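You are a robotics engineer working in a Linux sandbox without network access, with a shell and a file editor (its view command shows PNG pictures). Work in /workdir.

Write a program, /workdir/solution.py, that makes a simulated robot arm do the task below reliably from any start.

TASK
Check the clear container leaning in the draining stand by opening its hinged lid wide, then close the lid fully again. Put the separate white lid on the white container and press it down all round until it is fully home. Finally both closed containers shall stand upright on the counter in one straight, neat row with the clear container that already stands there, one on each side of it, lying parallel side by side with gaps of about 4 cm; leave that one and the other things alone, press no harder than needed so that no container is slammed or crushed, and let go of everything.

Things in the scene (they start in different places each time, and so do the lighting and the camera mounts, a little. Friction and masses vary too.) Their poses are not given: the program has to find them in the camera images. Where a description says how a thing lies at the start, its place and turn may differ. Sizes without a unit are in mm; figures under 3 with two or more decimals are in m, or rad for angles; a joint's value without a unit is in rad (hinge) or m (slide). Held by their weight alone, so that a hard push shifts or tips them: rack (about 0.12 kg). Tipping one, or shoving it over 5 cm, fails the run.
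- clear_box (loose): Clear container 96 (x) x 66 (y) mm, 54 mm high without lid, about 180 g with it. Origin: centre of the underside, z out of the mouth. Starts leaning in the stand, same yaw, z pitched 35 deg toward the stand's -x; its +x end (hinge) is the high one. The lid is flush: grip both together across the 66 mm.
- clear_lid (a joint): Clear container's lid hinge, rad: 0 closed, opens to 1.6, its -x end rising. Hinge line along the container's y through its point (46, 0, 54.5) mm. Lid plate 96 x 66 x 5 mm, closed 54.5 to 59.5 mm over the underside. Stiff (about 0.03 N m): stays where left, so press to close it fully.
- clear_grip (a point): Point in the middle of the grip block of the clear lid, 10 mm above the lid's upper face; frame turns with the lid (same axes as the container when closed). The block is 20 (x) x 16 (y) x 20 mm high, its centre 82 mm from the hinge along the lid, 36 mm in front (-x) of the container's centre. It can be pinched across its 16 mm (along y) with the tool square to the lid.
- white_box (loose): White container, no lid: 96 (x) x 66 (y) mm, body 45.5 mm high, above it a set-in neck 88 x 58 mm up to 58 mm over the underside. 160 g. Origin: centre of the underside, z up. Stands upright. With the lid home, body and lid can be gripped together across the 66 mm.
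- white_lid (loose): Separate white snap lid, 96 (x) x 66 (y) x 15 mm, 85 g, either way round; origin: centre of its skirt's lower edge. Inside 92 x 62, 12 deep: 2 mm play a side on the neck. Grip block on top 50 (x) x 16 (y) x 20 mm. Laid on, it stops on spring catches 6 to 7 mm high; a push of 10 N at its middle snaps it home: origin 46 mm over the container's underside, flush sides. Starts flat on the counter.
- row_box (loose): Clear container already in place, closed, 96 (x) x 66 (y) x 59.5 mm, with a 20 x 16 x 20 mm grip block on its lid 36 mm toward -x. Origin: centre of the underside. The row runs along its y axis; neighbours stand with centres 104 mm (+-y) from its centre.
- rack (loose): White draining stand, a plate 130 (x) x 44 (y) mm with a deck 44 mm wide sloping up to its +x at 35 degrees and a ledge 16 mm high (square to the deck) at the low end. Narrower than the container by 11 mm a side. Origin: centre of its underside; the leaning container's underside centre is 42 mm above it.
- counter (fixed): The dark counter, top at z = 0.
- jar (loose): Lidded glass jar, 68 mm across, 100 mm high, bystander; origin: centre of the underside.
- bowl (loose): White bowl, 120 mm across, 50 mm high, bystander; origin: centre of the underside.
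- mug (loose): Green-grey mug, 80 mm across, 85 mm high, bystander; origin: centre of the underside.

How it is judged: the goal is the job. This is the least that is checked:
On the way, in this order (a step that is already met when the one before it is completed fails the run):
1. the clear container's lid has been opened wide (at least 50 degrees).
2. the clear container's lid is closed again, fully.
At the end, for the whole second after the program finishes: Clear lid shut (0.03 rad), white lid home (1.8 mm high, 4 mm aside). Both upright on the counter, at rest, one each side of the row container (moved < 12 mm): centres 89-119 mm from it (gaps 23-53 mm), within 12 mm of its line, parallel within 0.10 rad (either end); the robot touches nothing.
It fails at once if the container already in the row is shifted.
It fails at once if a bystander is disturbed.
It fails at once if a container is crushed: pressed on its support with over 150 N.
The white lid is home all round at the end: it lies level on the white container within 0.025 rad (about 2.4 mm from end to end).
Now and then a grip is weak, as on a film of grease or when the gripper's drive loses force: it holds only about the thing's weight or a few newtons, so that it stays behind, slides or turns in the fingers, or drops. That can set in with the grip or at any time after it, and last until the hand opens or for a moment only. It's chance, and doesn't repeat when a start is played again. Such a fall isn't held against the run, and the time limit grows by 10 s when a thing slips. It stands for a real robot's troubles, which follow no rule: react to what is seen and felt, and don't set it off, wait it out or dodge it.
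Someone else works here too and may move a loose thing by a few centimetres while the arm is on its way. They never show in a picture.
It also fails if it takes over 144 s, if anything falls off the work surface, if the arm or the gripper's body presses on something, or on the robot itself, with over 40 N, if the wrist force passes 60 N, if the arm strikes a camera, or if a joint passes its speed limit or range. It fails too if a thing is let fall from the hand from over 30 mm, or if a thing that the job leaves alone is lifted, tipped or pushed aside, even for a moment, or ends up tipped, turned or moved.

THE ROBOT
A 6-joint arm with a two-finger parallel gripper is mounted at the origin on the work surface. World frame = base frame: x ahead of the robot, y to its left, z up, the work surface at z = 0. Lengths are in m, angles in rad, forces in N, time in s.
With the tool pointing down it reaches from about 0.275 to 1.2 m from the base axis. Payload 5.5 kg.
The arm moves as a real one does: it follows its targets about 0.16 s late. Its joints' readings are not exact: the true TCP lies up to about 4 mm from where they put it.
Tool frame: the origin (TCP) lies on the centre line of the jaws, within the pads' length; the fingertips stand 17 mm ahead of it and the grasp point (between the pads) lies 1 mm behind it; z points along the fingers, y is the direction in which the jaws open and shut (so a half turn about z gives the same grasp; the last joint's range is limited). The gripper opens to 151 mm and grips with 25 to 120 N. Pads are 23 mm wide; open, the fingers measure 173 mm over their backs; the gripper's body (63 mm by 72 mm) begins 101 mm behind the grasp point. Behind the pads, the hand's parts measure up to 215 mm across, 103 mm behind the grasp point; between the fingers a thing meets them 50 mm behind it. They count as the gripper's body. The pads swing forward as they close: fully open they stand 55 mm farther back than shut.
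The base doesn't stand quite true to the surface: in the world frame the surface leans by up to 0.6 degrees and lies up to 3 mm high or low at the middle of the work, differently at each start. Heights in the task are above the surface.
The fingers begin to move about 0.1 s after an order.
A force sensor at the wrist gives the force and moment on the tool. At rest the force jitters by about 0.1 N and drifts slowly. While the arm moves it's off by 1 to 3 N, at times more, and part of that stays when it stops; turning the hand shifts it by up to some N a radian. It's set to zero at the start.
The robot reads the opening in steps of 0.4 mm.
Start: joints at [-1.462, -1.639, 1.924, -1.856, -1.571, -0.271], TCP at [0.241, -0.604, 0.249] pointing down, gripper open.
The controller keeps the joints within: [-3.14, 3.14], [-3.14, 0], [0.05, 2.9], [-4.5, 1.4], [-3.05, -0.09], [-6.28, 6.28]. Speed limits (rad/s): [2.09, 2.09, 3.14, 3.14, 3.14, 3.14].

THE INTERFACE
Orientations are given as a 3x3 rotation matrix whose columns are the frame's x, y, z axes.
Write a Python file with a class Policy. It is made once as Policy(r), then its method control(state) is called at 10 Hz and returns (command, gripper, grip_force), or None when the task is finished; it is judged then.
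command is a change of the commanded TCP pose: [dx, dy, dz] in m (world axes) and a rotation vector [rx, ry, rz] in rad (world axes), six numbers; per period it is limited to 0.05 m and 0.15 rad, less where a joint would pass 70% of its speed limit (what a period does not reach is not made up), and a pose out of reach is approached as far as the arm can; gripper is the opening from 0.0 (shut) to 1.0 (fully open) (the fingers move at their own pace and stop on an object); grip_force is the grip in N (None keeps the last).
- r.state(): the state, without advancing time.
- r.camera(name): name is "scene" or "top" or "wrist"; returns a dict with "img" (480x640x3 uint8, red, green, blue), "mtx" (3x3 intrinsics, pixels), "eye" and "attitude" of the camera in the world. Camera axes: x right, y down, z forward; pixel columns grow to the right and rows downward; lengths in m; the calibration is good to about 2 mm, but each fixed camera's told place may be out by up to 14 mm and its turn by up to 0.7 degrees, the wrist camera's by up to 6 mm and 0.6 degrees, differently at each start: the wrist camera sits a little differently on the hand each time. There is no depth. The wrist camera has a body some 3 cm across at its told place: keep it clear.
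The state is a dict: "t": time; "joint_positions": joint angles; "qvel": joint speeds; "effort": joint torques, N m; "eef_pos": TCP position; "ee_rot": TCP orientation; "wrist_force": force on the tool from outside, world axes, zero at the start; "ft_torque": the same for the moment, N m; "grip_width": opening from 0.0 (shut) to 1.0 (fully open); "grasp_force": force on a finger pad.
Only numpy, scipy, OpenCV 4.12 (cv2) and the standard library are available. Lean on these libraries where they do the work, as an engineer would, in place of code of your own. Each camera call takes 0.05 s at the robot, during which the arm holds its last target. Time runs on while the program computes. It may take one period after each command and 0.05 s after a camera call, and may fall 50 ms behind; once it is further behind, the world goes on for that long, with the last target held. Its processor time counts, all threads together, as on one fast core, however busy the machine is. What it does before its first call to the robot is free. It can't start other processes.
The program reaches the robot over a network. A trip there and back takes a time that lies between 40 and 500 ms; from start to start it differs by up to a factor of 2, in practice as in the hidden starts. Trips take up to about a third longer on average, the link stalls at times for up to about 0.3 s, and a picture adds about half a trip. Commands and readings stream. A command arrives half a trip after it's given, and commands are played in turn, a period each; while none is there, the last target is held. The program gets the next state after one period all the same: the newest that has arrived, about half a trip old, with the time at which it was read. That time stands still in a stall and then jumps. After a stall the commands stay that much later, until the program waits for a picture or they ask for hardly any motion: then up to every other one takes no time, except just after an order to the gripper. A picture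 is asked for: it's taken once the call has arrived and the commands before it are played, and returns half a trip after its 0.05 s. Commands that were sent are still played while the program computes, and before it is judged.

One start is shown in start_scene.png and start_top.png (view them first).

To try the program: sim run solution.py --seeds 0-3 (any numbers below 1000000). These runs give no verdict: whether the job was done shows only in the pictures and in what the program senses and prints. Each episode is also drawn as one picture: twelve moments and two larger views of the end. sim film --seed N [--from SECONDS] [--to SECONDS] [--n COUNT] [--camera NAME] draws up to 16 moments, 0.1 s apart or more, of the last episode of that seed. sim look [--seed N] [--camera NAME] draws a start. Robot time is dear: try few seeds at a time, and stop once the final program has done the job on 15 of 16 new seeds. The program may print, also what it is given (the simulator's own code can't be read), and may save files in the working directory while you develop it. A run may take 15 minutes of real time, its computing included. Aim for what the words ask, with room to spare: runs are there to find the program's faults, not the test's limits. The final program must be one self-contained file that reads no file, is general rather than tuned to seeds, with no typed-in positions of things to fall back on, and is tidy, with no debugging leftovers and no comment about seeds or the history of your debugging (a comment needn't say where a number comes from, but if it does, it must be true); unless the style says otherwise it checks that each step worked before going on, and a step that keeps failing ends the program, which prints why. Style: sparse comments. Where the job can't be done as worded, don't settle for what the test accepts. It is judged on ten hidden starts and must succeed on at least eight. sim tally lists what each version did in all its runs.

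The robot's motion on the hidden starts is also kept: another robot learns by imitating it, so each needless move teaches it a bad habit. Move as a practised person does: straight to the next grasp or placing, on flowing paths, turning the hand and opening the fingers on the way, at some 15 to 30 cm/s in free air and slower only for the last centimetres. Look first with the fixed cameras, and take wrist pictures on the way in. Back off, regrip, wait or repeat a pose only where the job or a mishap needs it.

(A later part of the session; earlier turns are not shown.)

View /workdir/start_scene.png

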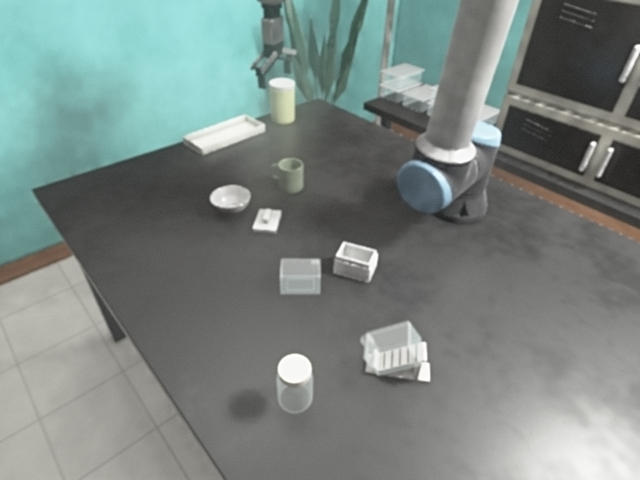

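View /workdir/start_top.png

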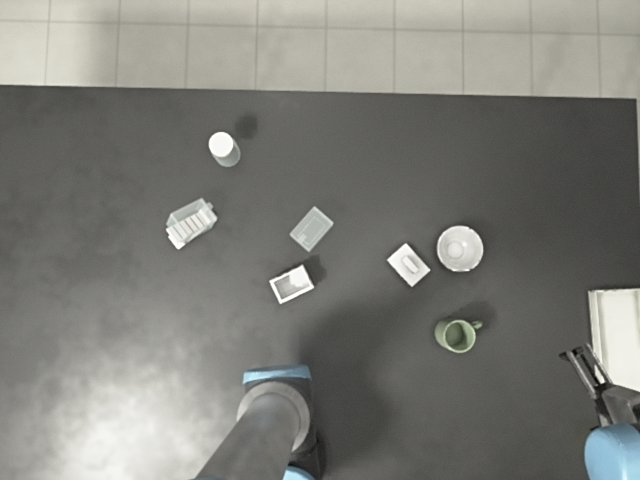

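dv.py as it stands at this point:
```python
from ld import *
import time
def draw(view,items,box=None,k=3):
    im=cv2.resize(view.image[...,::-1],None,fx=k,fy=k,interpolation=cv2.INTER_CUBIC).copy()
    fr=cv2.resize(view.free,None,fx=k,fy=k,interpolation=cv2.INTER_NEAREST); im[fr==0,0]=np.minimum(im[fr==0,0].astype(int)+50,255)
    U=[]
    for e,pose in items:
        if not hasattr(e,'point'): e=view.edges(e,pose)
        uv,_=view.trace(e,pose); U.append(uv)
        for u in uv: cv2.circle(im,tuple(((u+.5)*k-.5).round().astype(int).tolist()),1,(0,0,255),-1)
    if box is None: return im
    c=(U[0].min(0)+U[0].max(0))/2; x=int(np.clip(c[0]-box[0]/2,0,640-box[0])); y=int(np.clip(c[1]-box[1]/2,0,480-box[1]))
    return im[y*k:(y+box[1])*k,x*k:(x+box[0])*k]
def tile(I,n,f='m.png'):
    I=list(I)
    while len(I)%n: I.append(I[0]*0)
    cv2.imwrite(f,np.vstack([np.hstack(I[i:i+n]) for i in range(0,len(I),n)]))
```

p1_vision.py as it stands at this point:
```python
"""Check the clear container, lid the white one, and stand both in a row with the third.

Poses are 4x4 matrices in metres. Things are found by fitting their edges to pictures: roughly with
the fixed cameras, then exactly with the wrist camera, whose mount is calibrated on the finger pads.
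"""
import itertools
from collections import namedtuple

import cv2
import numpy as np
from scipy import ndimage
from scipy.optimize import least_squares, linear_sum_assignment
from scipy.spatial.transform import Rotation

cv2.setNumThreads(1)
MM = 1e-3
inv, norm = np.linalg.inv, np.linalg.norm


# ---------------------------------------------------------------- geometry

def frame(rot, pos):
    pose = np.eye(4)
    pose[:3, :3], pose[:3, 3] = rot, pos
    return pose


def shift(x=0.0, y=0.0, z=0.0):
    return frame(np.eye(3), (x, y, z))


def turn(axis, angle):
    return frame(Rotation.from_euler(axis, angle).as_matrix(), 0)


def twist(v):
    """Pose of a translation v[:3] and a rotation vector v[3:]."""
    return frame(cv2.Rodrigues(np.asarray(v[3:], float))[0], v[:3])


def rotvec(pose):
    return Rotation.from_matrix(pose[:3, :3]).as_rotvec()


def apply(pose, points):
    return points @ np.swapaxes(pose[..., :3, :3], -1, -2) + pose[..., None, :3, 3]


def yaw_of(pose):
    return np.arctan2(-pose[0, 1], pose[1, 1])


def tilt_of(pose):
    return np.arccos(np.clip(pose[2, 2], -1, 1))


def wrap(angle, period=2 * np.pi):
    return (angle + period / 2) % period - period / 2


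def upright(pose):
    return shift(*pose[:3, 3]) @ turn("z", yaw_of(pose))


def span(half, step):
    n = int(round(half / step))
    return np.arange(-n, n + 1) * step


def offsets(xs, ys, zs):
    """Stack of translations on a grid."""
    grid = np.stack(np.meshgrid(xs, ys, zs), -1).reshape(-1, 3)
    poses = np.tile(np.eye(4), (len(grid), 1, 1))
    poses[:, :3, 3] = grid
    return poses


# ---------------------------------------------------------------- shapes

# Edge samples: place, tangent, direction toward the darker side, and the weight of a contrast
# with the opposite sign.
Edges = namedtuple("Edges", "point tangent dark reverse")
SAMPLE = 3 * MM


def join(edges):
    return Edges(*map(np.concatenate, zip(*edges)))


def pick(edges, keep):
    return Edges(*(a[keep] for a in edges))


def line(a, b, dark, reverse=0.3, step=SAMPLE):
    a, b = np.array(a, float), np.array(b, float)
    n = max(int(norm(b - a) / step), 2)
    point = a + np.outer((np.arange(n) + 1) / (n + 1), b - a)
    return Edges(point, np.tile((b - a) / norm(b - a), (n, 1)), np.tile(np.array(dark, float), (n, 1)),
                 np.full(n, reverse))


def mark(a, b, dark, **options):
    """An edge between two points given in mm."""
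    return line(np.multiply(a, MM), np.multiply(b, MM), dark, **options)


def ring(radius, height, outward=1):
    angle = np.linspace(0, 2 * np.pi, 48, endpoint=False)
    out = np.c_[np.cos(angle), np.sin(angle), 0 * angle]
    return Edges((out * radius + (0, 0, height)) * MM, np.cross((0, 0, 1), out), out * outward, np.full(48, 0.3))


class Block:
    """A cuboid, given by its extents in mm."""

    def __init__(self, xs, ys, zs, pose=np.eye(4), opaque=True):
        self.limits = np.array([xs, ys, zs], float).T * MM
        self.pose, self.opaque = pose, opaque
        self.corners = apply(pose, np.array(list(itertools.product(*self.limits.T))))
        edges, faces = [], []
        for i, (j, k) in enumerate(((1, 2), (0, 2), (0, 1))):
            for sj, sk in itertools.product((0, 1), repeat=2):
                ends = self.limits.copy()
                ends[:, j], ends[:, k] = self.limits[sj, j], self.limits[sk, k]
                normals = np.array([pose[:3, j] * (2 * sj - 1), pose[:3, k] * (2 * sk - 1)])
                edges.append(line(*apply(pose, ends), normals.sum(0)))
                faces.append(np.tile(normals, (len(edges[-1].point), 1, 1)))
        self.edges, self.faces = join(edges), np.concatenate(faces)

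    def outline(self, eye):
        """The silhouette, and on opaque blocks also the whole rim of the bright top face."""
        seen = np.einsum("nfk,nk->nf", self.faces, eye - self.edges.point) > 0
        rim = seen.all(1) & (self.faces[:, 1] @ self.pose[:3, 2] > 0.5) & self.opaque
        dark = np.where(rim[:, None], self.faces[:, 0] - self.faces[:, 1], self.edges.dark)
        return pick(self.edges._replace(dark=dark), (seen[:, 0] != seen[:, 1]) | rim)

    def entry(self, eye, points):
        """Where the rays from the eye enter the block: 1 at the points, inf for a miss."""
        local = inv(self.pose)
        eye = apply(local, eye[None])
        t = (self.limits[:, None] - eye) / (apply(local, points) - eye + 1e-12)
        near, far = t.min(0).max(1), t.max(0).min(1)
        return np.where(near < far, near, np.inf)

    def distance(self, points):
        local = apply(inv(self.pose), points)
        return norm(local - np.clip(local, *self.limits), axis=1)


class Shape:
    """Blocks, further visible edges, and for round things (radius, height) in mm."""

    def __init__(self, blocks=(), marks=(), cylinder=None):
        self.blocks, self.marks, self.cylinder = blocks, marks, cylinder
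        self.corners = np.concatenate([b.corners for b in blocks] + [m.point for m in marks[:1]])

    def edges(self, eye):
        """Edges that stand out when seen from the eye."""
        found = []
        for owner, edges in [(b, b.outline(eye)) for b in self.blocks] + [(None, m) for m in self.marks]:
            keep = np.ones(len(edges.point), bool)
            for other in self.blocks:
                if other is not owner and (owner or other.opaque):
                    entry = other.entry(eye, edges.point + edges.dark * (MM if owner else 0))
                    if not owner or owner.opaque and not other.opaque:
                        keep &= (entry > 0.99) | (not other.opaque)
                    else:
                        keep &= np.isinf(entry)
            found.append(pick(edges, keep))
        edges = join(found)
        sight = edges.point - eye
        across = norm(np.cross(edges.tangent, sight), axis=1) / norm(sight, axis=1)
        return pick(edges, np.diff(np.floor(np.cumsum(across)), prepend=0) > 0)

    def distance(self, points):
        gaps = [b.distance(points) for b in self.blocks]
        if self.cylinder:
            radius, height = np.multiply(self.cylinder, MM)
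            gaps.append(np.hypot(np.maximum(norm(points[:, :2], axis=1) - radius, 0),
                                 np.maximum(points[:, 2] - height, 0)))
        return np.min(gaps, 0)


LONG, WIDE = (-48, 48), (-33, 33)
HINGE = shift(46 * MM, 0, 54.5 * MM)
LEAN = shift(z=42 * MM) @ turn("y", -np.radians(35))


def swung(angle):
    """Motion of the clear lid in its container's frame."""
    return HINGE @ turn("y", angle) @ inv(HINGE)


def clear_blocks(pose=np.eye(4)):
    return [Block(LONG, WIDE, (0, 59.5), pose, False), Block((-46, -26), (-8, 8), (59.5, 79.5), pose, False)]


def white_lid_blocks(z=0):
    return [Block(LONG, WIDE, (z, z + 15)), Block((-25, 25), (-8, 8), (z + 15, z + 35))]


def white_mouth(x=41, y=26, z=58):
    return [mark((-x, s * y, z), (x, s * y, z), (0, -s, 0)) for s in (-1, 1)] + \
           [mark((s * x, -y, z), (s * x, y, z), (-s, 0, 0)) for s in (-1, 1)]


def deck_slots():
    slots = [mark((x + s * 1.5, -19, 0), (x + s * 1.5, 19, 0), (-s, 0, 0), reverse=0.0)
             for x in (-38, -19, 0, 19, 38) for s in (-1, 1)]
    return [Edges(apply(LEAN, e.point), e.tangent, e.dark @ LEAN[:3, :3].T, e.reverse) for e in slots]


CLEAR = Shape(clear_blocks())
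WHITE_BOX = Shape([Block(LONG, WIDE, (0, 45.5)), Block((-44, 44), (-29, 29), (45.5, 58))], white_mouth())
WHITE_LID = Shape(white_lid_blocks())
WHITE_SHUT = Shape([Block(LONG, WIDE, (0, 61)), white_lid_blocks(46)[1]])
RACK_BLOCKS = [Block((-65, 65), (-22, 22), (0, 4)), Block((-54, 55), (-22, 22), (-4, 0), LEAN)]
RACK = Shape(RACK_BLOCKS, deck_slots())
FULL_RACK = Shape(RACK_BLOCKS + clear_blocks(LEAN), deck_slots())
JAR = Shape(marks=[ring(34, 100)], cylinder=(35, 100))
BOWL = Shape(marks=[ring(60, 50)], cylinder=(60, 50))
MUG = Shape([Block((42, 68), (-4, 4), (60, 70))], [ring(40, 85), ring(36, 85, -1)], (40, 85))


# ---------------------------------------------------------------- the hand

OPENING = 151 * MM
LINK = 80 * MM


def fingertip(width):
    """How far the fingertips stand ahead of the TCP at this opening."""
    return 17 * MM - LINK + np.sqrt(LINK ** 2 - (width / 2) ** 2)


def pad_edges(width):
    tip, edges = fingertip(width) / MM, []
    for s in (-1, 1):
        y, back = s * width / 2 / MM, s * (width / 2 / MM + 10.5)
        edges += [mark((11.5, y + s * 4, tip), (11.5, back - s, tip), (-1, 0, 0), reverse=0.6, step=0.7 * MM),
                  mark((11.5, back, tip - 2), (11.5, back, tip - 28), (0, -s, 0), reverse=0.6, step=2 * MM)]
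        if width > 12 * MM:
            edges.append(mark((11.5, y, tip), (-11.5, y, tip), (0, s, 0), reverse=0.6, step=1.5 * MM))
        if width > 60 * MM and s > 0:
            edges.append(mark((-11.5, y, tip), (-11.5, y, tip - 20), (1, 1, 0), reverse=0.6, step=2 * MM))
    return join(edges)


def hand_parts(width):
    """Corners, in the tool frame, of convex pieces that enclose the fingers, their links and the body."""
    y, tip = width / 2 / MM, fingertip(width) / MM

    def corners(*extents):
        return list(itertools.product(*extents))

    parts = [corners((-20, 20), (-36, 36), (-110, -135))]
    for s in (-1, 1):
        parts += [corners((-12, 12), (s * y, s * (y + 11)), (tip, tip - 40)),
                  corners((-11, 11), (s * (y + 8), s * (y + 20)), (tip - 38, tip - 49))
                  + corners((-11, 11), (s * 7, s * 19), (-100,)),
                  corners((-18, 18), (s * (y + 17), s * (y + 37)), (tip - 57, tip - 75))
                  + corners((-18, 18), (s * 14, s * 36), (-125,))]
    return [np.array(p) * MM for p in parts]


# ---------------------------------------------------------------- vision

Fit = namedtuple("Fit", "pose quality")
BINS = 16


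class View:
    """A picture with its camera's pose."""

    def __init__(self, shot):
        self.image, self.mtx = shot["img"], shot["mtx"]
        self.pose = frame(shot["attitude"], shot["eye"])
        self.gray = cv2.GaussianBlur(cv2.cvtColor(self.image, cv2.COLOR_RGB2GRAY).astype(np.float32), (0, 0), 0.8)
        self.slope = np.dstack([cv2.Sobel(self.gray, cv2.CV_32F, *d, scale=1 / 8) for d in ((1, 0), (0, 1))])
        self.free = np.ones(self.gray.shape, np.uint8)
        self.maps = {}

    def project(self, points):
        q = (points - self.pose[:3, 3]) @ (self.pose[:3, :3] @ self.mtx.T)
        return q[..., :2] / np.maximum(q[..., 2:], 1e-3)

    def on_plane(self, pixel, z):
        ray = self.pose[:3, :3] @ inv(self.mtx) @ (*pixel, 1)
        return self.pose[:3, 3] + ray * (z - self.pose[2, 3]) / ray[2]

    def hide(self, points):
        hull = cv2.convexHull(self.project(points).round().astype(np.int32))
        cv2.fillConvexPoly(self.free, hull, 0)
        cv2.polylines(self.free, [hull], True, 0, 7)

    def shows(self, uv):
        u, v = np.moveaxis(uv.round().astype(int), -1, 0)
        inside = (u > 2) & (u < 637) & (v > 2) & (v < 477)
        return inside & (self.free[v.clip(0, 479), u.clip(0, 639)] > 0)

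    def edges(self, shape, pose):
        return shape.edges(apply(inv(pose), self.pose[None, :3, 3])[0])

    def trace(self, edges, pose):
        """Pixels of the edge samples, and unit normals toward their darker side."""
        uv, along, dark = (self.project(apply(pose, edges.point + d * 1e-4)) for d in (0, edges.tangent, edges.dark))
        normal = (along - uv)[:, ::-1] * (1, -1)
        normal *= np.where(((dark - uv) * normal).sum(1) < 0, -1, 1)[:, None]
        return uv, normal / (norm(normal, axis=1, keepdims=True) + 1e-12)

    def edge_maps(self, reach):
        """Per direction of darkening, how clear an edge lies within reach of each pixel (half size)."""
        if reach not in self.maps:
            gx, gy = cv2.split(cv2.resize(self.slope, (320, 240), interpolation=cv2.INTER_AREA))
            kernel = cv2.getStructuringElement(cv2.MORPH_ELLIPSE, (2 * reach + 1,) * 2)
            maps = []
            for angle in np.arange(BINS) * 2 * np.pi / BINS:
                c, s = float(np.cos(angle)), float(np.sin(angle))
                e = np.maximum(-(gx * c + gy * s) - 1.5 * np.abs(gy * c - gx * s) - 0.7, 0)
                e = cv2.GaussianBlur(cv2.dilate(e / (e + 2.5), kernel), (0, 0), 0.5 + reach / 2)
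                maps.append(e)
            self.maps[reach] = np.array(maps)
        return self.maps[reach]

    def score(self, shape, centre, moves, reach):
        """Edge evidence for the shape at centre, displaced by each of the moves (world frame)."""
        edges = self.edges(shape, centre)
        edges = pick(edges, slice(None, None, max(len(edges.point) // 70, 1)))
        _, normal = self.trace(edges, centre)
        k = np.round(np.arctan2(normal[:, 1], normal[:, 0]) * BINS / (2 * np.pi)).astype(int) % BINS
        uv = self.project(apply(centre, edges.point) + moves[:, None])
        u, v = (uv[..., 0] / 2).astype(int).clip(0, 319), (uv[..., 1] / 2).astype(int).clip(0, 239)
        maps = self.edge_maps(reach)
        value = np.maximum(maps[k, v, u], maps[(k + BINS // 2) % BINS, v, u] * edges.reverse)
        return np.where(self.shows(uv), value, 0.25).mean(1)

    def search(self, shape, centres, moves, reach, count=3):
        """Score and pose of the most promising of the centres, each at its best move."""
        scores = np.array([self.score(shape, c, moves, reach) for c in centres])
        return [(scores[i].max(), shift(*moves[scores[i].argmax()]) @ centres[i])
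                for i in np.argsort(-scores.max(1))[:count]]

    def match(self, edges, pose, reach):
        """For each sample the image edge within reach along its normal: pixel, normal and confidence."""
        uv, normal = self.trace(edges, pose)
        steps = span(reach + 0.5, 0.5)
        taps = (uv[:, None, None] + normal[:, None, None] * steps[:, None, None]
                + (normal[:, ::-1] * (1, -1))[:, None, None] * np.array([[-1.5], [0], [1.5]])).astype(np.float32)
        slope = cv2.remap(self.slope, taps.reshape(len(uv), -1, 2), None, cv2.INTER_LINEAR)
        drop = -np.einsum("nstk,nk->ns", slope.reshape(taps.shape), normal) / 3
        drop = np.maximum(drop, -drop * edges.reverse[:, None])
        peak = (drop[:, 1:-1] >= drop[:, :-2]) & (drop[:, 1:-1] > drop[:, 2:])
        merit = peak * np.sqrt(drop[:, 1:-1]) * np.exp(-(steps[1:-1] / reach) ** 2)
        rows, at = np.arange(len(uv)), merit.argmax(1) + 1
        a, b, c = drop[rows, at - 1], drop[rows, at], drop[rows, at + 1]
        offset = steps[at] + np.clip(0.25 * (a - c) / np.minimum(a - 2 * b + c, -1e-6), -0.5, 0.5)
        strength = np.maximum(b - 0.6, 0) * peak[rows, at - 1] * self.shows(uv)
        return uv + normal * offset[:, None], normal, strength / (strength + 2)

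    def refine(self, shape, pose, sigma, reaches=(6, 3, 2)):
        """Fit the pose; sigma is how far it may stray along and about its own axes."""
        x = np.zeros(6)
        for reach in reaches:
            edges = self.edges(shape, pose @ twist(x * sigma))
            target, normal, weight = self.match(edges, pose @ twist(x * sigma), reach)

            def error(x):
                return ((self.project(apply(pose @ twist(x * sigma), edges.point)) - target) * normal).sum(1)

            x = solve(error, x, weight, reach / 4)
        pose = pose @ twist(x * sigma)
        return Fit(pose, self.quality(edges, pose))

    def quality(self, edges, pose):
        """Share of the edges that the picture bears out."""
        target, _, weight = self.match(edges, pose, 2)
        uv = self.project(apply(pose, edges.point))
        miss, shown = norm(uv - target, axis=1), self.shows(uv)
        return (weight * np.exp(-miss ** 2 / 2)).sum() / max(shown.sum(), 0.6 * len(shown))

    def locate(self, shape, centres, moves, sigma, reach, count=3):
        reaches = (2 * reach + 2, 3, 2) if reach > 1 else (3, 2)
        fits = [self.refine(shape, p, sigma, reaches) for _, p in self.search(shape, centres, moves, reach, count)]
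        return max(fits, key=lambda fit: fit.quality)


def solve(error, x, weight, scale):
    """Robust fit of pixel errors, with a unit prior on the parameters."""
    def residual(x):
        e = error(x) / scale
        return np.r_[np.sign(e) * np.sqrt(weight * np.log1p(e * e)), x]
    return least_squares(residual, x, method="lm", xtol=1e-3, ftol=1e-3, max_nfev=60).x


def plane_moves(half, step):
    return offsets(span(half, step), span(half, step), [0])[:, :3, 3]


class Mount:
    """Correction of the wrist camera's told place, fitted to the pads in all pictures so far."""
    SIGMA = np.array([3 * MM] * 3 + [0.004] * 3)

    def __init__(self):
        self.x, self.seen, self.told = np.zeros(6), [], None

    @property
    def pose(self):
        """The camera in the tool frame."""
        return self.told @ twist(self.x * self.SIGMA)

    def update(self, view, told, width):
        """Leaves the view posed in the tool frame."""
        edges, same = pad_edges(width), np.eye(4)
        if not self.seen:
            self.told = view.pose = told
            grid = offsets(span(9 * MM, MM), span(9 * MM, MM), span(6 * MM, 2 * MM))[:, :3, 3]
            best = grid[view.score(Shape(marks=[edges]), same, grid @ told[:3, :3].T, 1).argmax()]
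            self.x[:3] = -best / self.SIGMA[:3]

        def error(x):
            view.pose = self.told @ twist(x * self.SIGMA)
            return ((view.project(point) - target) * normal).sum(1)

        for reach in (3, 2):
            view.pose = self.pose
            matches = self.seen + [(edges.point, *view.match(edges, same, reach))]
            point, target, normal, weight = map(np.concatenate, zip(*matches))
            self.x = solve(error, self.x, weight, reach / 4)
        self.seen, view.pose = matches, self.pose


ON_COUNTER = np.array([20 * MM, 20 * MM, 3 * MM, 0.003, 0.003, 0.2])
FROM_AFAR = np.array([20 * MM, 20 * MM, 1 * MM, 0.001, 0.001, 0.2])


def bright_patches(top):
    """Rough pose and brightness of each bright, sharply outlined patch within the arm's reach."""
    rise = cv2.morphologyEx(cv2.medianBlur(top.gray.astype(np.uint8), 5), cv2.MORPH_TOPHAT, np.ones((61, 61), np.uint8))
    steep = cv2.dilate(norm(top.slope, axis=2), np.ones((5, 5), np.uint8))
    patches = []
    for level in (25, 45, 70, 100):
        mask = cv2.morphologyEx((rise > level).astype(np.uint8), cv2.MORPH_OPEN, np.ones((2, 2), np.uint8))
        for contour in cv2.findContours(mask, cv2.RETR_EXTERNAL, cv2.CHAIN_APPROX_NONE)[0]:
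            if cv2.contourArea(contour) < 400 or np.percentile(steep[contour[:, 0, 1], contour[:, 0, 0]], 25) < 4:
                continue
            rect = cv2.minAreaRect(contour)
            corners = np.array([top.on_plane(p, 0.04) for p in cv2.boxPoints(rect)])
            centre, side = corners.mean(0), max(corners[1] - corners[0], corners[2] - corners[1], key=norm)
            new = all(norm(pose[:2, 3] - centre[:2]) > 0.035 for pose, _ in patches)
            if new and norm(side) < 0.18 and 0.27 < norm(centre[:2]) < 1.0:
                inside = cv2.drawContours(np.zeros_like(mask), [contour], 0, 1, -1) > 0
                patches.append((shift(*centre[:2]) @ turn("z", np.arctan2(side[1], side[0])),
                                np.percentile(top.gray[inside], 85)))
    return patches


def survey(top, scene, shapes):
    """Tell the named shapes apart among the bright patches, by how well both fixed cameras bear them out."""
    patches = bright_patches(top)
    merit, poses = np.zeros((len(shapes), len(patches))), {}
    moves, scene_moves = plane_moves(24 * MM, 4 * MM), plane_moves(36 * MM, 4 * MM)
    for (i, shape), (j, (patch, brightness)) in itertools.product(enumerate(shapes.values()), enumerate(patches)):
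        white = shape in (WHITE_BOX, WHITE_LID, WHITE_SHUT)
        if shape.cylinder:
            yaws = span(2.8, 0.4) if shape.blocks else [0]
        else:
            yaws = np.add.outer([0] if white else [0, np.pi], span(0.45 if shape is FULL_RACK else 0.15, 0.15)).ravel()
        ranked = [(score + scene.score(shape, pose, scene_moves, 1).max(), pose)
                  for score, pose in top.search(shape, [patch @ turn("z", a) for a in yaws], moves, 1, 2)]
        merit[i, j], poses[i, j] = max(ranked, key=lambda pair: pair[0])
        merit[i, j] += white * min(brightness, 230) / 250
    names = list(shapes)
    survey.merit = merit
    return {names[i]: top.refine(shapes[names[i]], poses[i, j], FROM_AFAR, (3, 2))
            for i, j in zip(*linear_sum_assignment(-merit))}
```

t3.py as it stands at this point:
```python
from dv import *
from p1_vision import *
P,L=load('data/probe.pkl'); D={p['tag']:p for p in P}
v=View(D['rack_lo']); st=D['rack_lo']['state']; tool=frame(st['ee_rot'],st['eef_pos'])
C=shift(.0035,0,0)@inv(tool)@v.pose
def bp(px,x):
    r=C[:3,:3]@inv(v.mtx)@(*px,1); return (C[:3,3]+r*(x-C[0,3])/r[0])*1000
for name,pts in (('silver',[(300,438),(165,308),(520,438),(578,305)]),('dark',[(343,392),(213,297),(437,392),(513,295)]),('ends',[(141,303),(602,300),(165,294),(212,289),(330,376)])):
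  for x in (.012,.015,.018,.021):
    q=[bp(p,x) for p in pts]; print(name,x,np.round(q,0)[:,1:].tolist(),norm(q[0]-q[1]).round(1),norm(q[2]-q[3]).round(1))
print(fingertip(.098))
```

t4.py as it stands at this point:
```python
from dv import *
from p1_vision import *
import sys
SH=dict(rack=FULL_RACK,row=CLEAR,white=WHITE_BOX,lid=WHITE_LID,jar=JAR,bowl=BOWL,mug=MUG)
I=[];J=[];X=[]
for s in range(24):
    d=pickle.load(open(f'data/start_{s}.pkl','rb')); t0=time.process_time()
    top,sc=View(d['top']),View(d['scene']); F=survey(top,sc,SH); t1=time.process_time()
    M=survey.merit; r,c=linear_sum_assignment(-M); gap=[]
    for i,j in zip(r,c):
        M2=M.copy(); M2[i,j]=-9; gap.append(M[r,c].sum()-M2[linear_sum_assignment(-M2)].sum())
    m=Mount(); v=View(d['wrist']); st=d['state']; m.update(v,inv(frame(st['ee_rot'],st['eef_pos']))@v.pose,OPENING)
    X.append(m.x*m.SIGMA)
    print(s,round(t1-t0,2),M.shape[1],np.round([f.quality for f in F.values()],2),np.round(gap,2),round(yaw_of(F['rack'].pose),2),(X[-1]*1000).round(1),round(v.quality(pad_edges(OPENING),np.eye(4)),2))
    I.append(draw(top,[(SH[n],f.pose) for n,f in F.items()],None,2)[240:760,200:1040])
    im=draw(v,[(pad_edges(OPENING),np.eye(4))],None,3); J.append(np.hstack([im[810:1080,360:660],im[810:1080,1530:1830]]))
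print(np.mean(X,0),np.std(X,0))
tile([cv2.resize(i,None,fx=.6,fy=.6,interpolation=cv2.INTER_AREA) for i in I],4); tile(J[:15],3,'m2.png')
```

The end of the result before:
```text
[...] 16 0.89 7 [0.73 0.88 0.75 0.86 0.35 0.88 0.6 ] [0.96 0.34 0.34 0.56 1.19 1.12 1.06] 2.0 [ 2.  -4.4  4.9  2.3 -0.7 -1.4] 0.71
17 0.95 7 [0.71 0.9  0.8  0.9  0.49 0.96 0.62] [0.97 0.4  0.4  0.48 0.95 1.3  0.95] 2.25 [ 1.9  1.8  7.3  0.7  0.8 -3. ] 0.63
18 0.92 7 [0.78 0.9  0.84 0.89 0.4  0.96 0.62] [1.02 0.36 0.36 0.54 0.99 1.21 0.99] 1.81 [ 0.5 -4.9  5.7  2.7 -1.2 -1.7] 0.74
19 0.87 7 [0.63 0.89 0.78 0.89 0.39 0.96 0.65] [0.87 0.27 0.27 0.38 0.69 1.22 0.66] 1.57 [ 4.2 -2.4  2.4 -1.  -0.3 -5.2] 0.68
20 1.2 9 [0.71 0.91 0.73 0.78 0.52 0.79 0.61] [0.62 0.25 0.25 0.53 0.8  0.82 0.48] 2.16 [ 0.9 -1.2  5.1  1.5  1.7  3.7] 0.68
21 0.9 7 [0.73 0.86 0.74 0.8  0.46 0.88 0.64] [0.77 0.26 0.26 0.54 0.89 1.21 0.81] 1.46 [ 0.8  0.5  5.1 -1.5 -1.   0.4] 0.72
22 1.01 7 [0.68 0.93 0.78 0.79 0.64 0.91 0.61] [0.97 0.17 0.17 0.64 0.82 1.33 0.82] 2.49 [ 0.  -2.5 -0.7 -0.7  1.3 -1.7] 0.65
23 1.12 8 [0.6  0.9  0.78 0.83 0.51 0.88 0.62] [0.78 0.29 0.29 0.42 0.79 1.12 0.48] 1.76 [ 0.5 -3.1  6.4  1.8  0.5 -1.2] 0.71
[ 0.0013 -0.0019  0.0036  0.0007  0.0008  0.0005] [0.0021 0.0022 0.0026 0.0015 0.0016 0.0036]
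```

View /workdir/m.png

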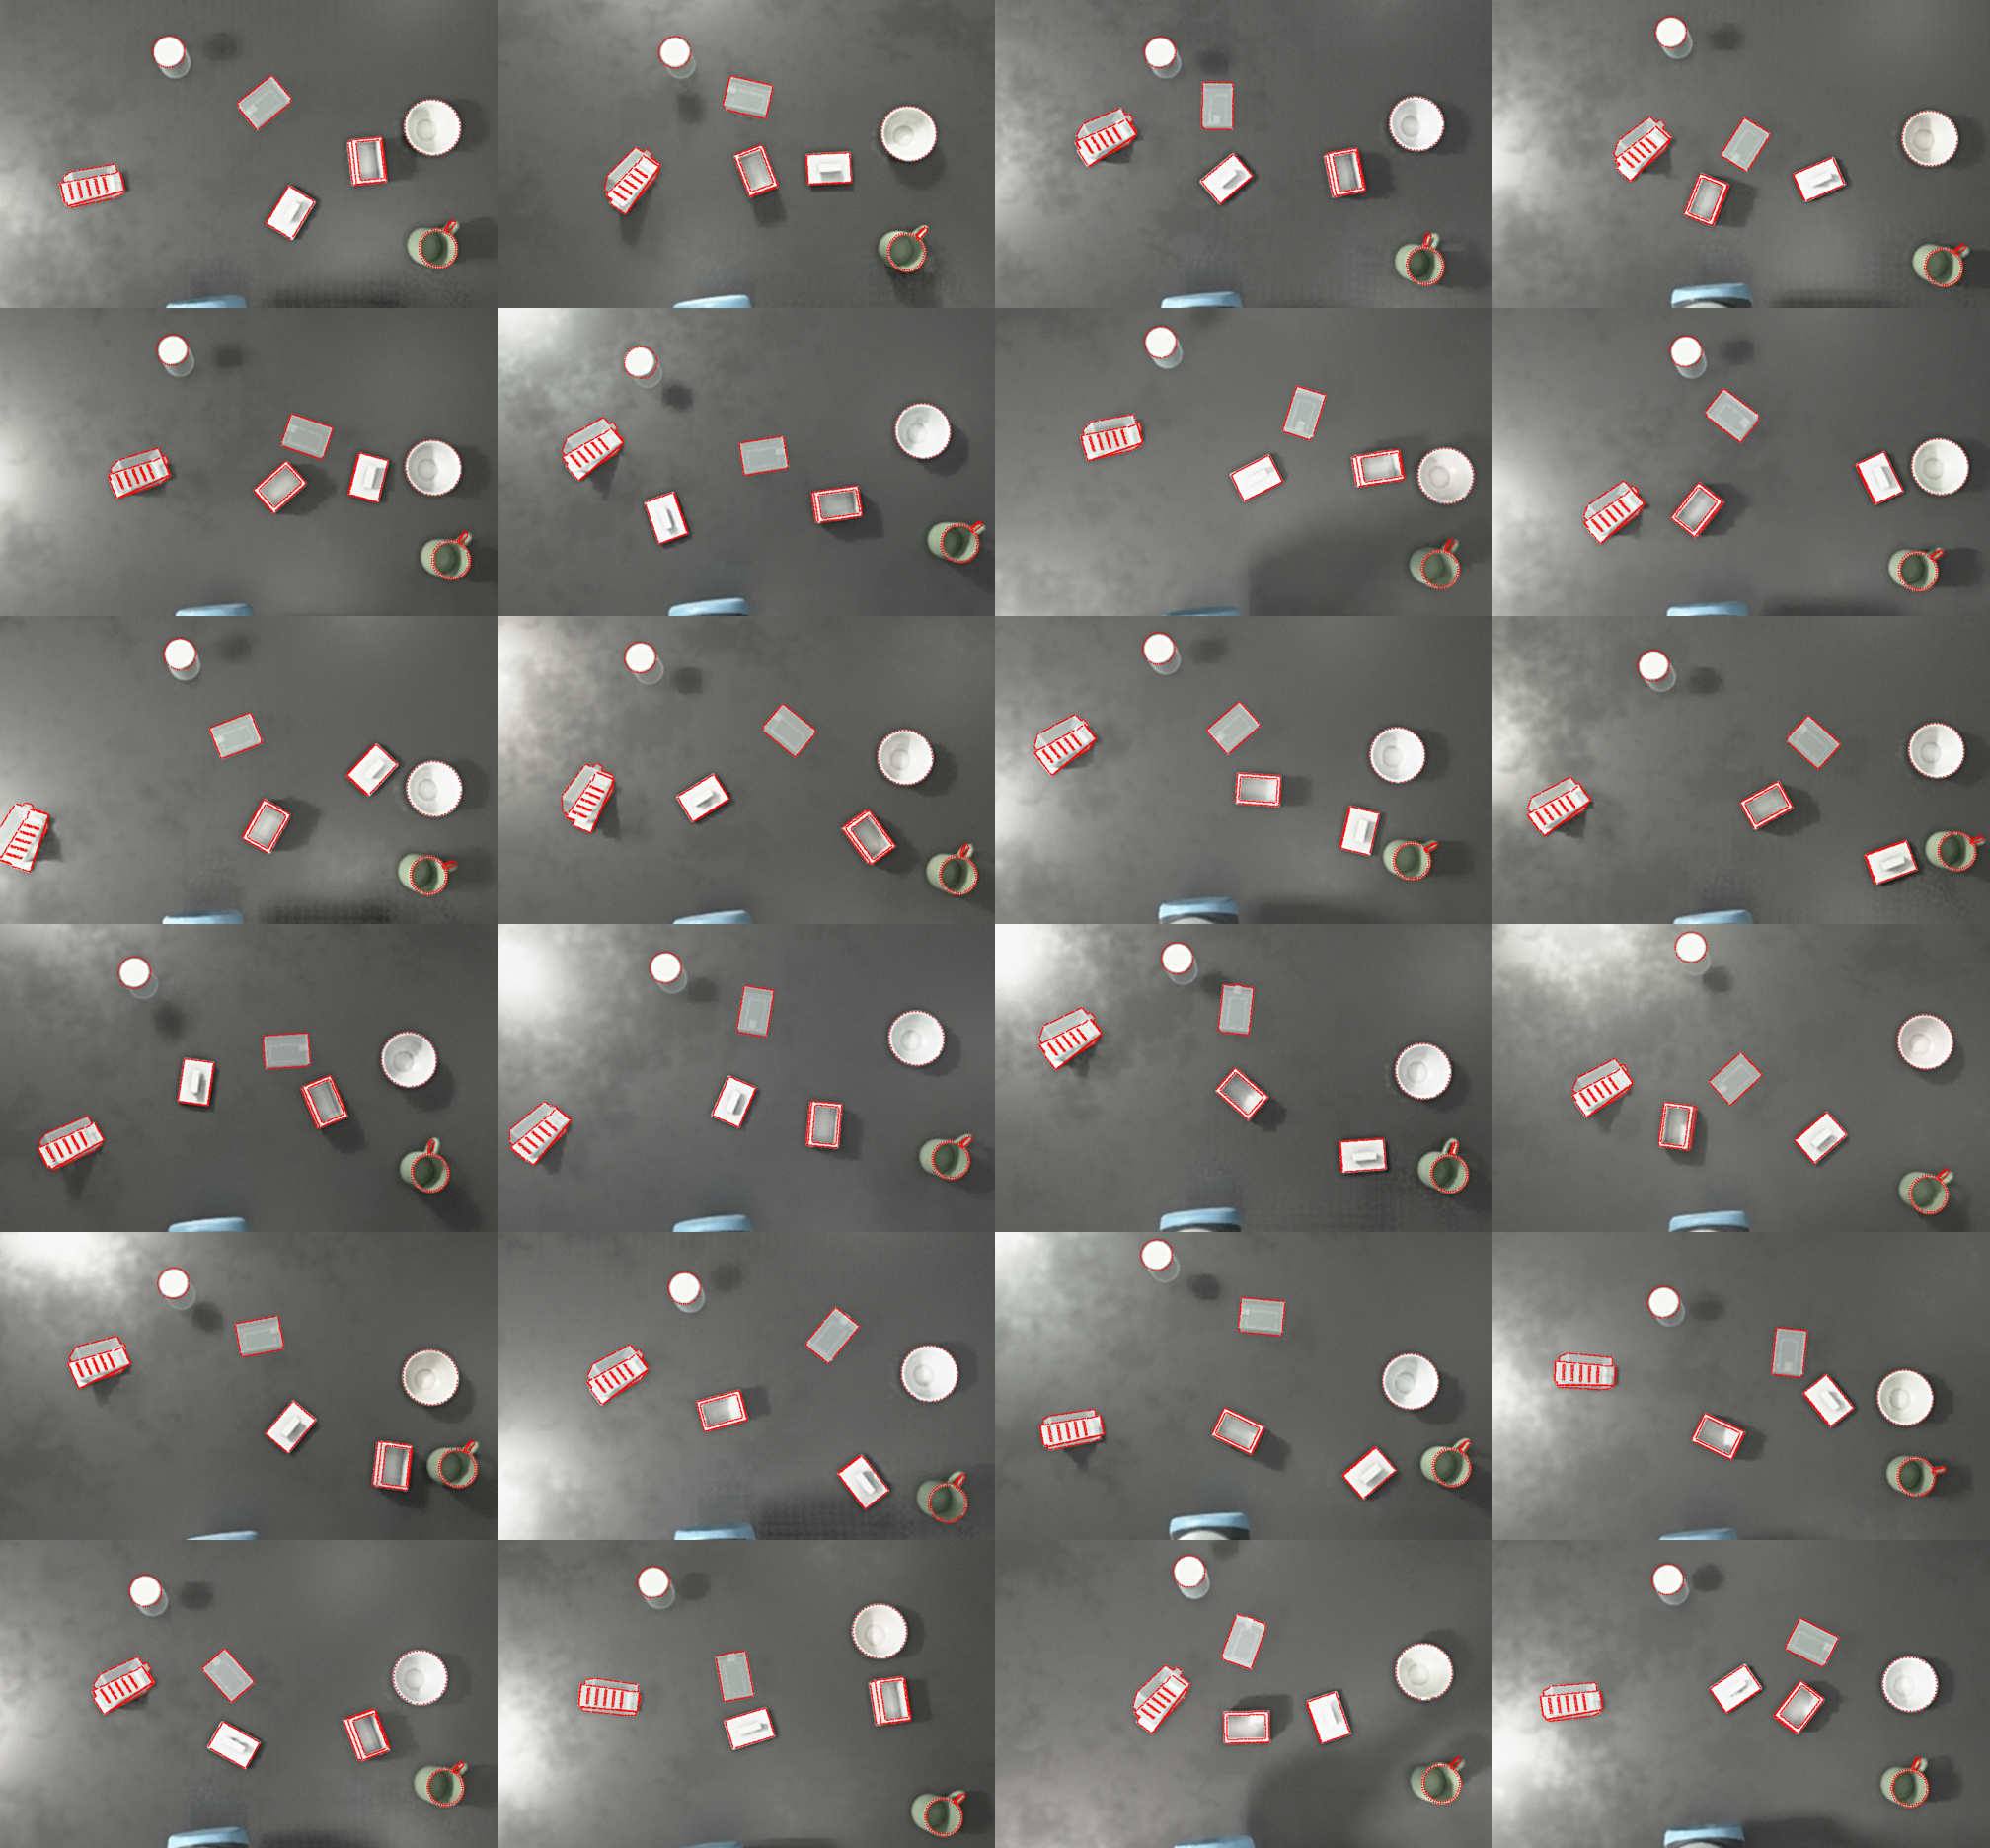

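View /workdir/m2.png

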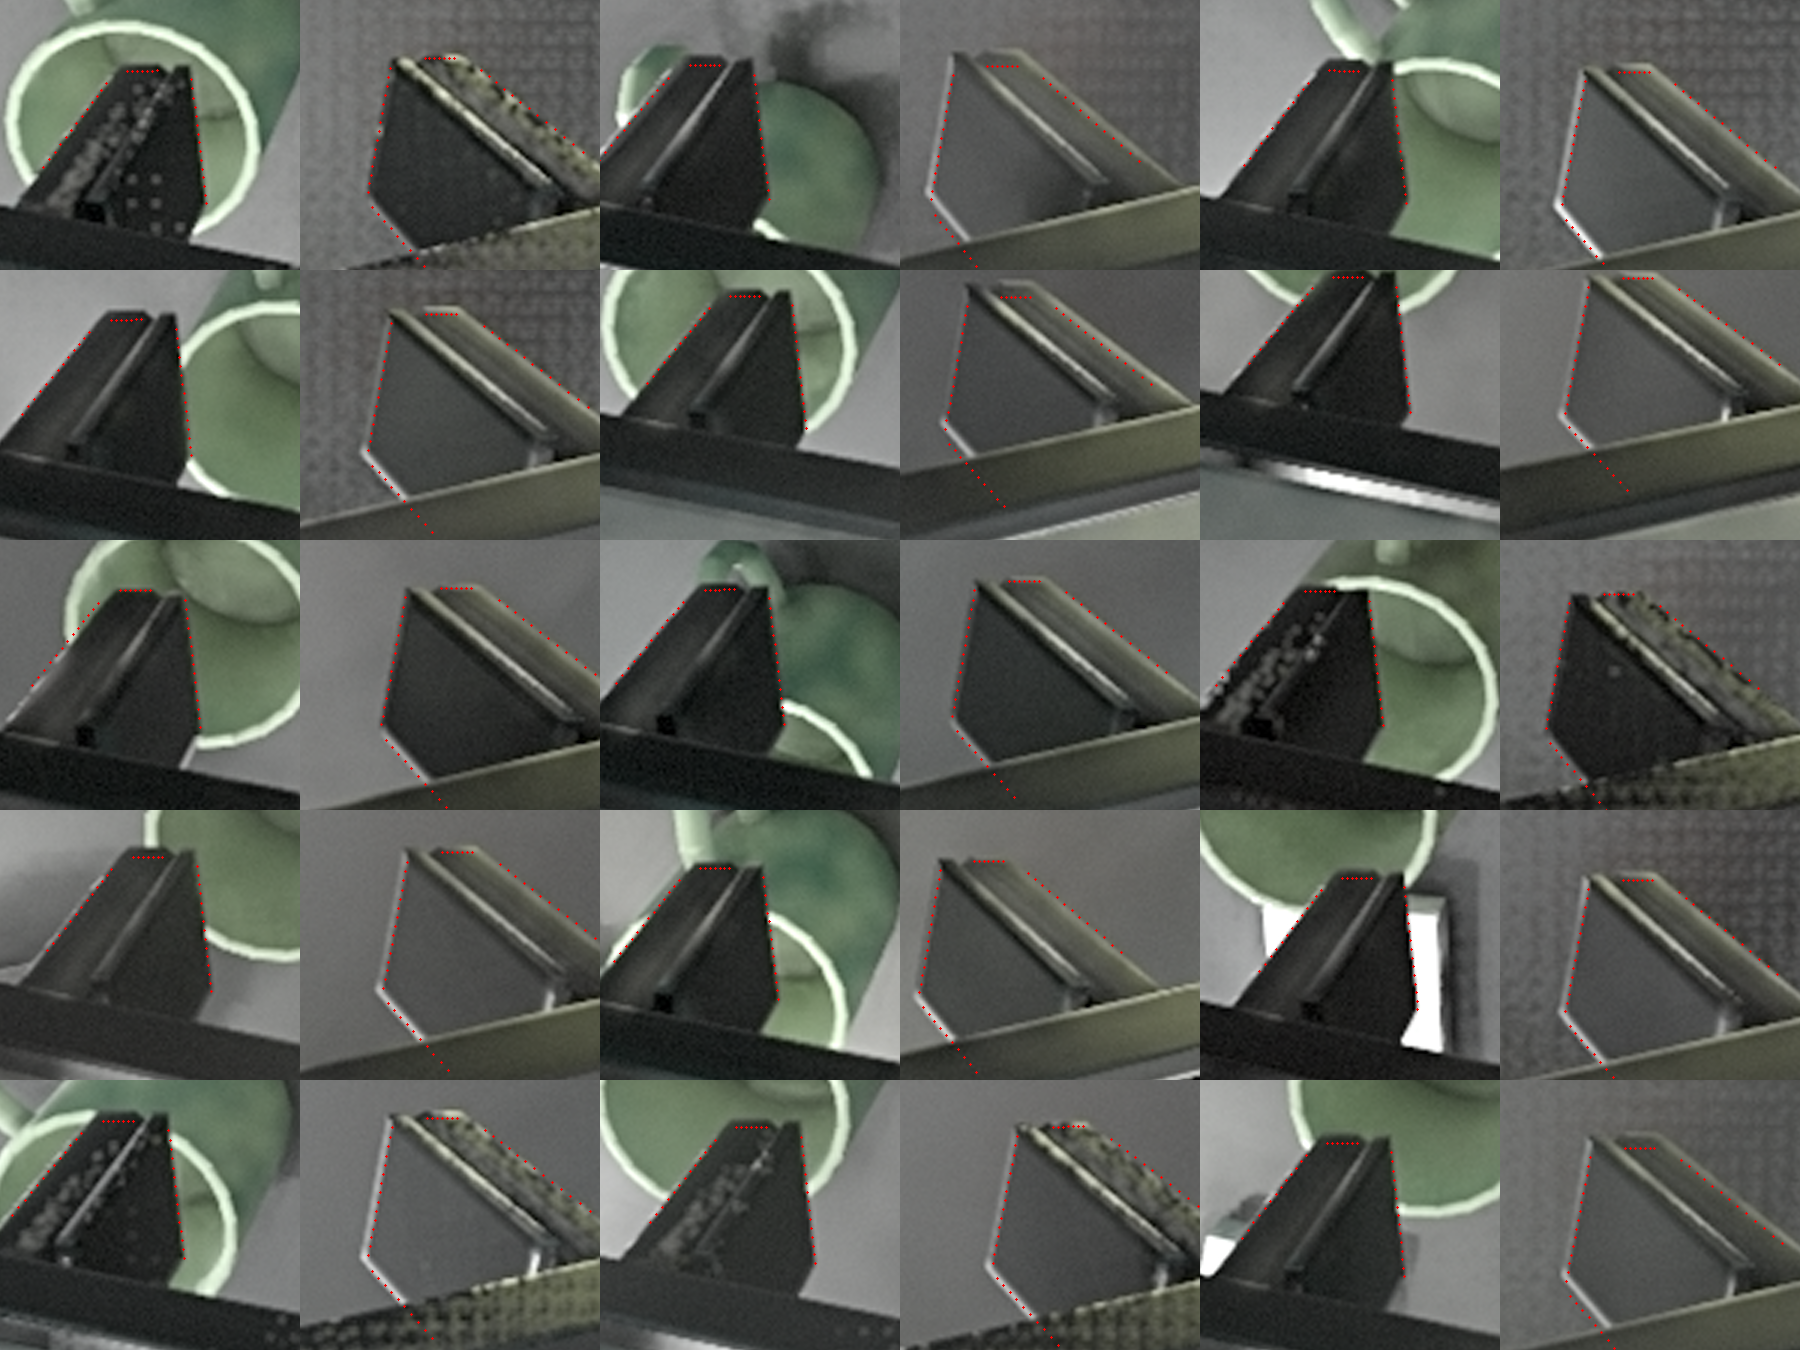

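```bash
cd /workdir; python3 - <<'E'
s=open('p1_vision.py').read()
s=s.replace("np.sqrt(LINK ** 2 - (width / 2) ** 2)","np.sqrt(LINK ** 2 - (width / 2 + 0.5 * MM) ** 2)")
s=s.replace('''# ---------------------------------------------------------------- vision
''','''def joint_angles(tool):
    """Inverse kinematics (UR10e dimensions) with the elbow up and the wrist down; q6 is up to whole turns."""
    d1, a2, a3, d4, d5, d6 = 0.1807, 0.6127, 0.57155, 0.17415, 0.11985, 0.382
    x, y, z = tool[:3, :3].T
    wrist = tool[:3, 3] - d6 * z
    q1 = np.arctan2(wrist[1], wrist[0]) - np.arcsin(min(d4 / norm(wrist[:2]), 1))
    out, side = np.array([np.cos(q1), np.sin(q1), 0]), np.array([-np.sin(q1), np.cos(q1), 0])
    link = np.cross(z, side) / norm(np.cross(z, side))
    r, h = (wrist - d5 * link) @ out, (wrist - d5 * link)[2] - d1
    q3 = np.arccos(np.clip((r * r + h * h - a2 * a2 - a3 * a3) / (2 * a2 * a3), -1, 1))
    q2 = -np.arctan2(h, r) - np.arctan2(a3 * np.sin(q3), a2 + a3 * np.cos(q3))
    q4 = -np.arctan2(link[2], link @ out) - np.pi / 2 - q2 - q3
    return np.array([q1, q2, q3, q4, -np.arccos(z @ side), np.arctan2(-x @ side, -y @ side)])


# ---------------------------------------------------------------- vision
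''')
open('p1_vision.py','w').write(s)
E
cat > t5.py <<'E'
from dv import *
from p1_vision import *
P,L=load('data/probe.pkl')
for l in L[:130:25]: print(l['joint_positions'],joint_angles(frame(l['ee_rot'],l['eef_pos']))-l['joint_positions'])
FLIP=turn('x',np.pi)
for x in (.55,.75):
  for yaw in range(0,360,45):
    b=shift(x,0,0)@turn('z',np.radians(yaw))
    print(x,yaw,joint_angles(b@shift(-.036,0,.081)@FLIP).round(2),joint_angles(b@swung(1.15)@shift(-.036,0,.081)@FLIP).round(2))
SH=dict(rack=FULL_RACK,row=CLEAR,white=WHITE_BOX,lid=WHITE_LID,jar=JAR,bowl=BOWL,mug=MUG)
d0=pickle.load(open('data/start_0.pkl','rb'))
pts=CLEAR.blocks[0].edges.point; W={}
for s in range(24):
    d=pickle.load(open(f'data/start_{s}.pkl','rb')); F={n:f.pose for n,f in survey(View(d['top']),View(d['scene']),SH).items()}; W[s]=F
    out=[]
    for T,ex in [(F['row']@shift(y=k*.104),'row') for k in(-1,1)]+[(F['white'],'white'),(F['lid'],'lid')]:
        g={n:SH[n].distance(apply(inv(F[n])@T,pts)).min() for n in F if n!=ex}; n=min(g,key=g.get); out.append('%s %3.0f'%(n,g[n]*1000))
    print(s,F['row'][:2,3],round(yaw_of(F['row']),2),out)
pickle.dump(W,open('data/layouts.pkl','wb'))
E
python3 t5.py
```

```text
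[-1.462  -1.6387  1.9242 -1.8563 -1.5708 -0.271 ] [-0.0002 -0.0007  0.0007  0.      0.     -0.0002]
[-0.8031 -1.6774  2.031  -1.9245 -1.5708 -0.8496] [-0.0003 -0.0008  0.0006  0.0001 -0.     -0.0003]
[-0.714  -1.9359  2.3623 -1.9974 -1.5708 -0.1728] [-0.0004 -0.0011  0.0006  0.0006  0.     -0.0004]
[-0.3866 -1.5656  2.0002 -1.9618 -1.5238  0.5924] [-0.0002 -0.0007  0.0006  0.0001 -0.     -0.0002]
[-0.3222 -1.7523  2.2726 -1.7908 -1.0357  1.0245] [ 0.0005 -0.0011  0.0005  0.0003  0.0001  0.0005]
[-0.1705 -1.6188  2.36   -2.312  -1.5708  1.0295] [-0.0003 -0.0009  0.0003  0.0006  0.     -0.0003]
0.55 0 [-0.35 -1.75  2.35 -2.17 -1.57 -0.35] [-0.19 -0.93  1.42 -0.92 -1.74 -0.08]
0.55 45 [-0.39 -1.73  2.33 -2.17 -1.57 -1.17] [ 0.12 -1.04  1.61 -1.09 -2.17 -0.31]
0.55 90 [-0.39 -1.68  2.29 -2.18 -1.57 -1.96] [ 0.35 -1.32  2.11 -1.71 -2.6  -0.84]
0.55 135 [-0.35 -1.63  2.25 -2.18 -1.57 -2.71] [ 0.31 -1.31  2.69 -3.75 -2.52 -2.47]
0.55 180 [-0.3  -1.62  2.23 -2.19 -1.57  2.84] [-1.57 -3.56  2.87 -0.88 -0.42  1.57]
0.55 225 [-0.26 -1.63  2.25 -2.18 -1.57  2.09] [-1.24 -1.82  2.58 -1.56 -0.61  0.7 ]
0.55 270 [-0.26 -1.68  2.29 -2.18 -1.57  1.31] [-0.87 -1.31  2.03 -1.24 -0.94  0.33]
0.55 315 [-0.29 -1.73  2.33 -2.17 -1.57  0.5 ] [-0.52 -1.03  1.59 -0.99 -1.33  0.11]
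0.75 0 [-0.25 -1.41  2.   -2.17 -1.57 -0.25] [-0.15 -0.58  0.78 -0.62 -1.71 -0.06]
0.75 45 [-0.28 -1.39  1.98 -2.17 -1.57 -1.06] [ 0.1  -0.75  1.11 -0.88 -2.19 -0.33]
0.75 90 [-0.28 -1.35  1.94 -2.16 -1.57 -1.85] [ 0.27 -1.09  1.79 -1.74 -2.65 -0.98]
0.75 135 [-0.26 -1.31  1.89 -2.14 -1.57 -2.62] [ 0.2  -1.15  2.37 -3.68 -2.43 -2.59]
0.75 180 [-0.22 -1.3   1.87 -2.14 -1.57  2.92] [-0.5  -1.23  2.69 -4.14 -1.12  2.92]
0.75 225 [-0.19 -1.31  1.89 -2.14 -1.57  2.16] [-0.84 -1.43  2.41 -2.43 -0.42  1.44]
0.75 270 [-0.19 -1.35  1.94 -2.16 -1.57  1.38] [-0.68 -1.08  1.69 -1.23 -0.78  0.47]
0.75 315 [-0.21 -1.39  1.98 -2.17 -1.57  0.58] [-0.43 -0.74  1.08 -0.78 -1.24  0.15]
0 [ 0.6693 -0.0833] -0.9 ['lid  45', 'jar  45', 'bowl  51', 'white  95']
1 [ 0.6704 -0.03  ] -1.82 ['white   0', 'jar  89', 'row  65', 'white  69']
2 [0.6681 0.0144] -0.0 ['lid  66', 'jar  20', 'bowl  84', 'row  58']
3 [ 0.5507 -0.0361] -0.54 ['lid   1', 'rack  26', 'row  46', 'row  92']
4 [ 0.6065 -0.1528] -1.9 ['white   0', 'lid 100', 'row  35', 'bowl  31']
5 [ 0.5528 -0.083 ] 1.71 ['jar 164', 'white  45', 'row  78', 'rack 125']
6 [ 0.6627 -0.1837] -0.29 ['white   8', 'lid  68', 'bowl  29', 'row  64']
7 [ 0.6495 -0.0008] 0.94 ['jar  74', 'white  25', 'rack  62', 'bowl  26']
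8 [ 0.6233 -0.0294] -1.18 ['white  17', 'jar  24', 'row 121', 'bowl  30']
9 [ 0.6528 -0.1352] -2.29 ['lid  49', 'bowl 127', 'bowl  82', 'rack 140']
10 [ 0.6175 -0.0234] -0.83 ['white   0', 'jar  53', 'row  50', 'mug  34']
11 [ 0.5996 -0.1861] -2.32 ['white   0', 'bowl 106', 'row  85', 'mug  36']
12 [ 0.6097 -0.1216] -1.5 ['white   0', 'white 139', 'row  41', 'row 114']
13 [ 0.7057 -0.0507] -0.18 ['lid 128', 'jar  32', 'lid 127', 'row 105']
14 [ 0.6762 -0.0158] 3.06 ['jar   1', 'white 101', 'row  82', 'mug  77']
15 [ 0.536 -0.006] 2.34 ['white  80', 'lid  52', 'row  59', 'row 156']
16 [ 0.666  -0.0608] 1.73 ['jar  79', 'lid  19', 'mug  49', 'row 123']
17 [ 0.6393 -0.1978] -0.67 ['bowl  19', 'jar 149', 'rack 124', 'mug  66']
18 [ 0.6857 -0.056 ] -1.65 ['white  74', 'jar 152', 'row 177', 'mug  59']
19 [ 0.6408 -0.1432] -0.1 ['lid   1', 'jar 107', 'row 144', 'row  32']
20 [ 0.5745 -0.0195] -2.42 ['lid  20', 'lid 146', 'bowl  65', 'row  48']
21 [ 0.611  -0.0221] -2.98 ['lid  53', 'lid  35', 'bowl  47', 'row  34']
22 [ 0.6585 -0.032 ] 2.78 ['jar  11', 'lid  47', 'lid  88', 'white  88']
23 [ 0.6491 -0.2039] -2.02 ['white   0', 'bowl 137', 'row  57', 'white  60']
```

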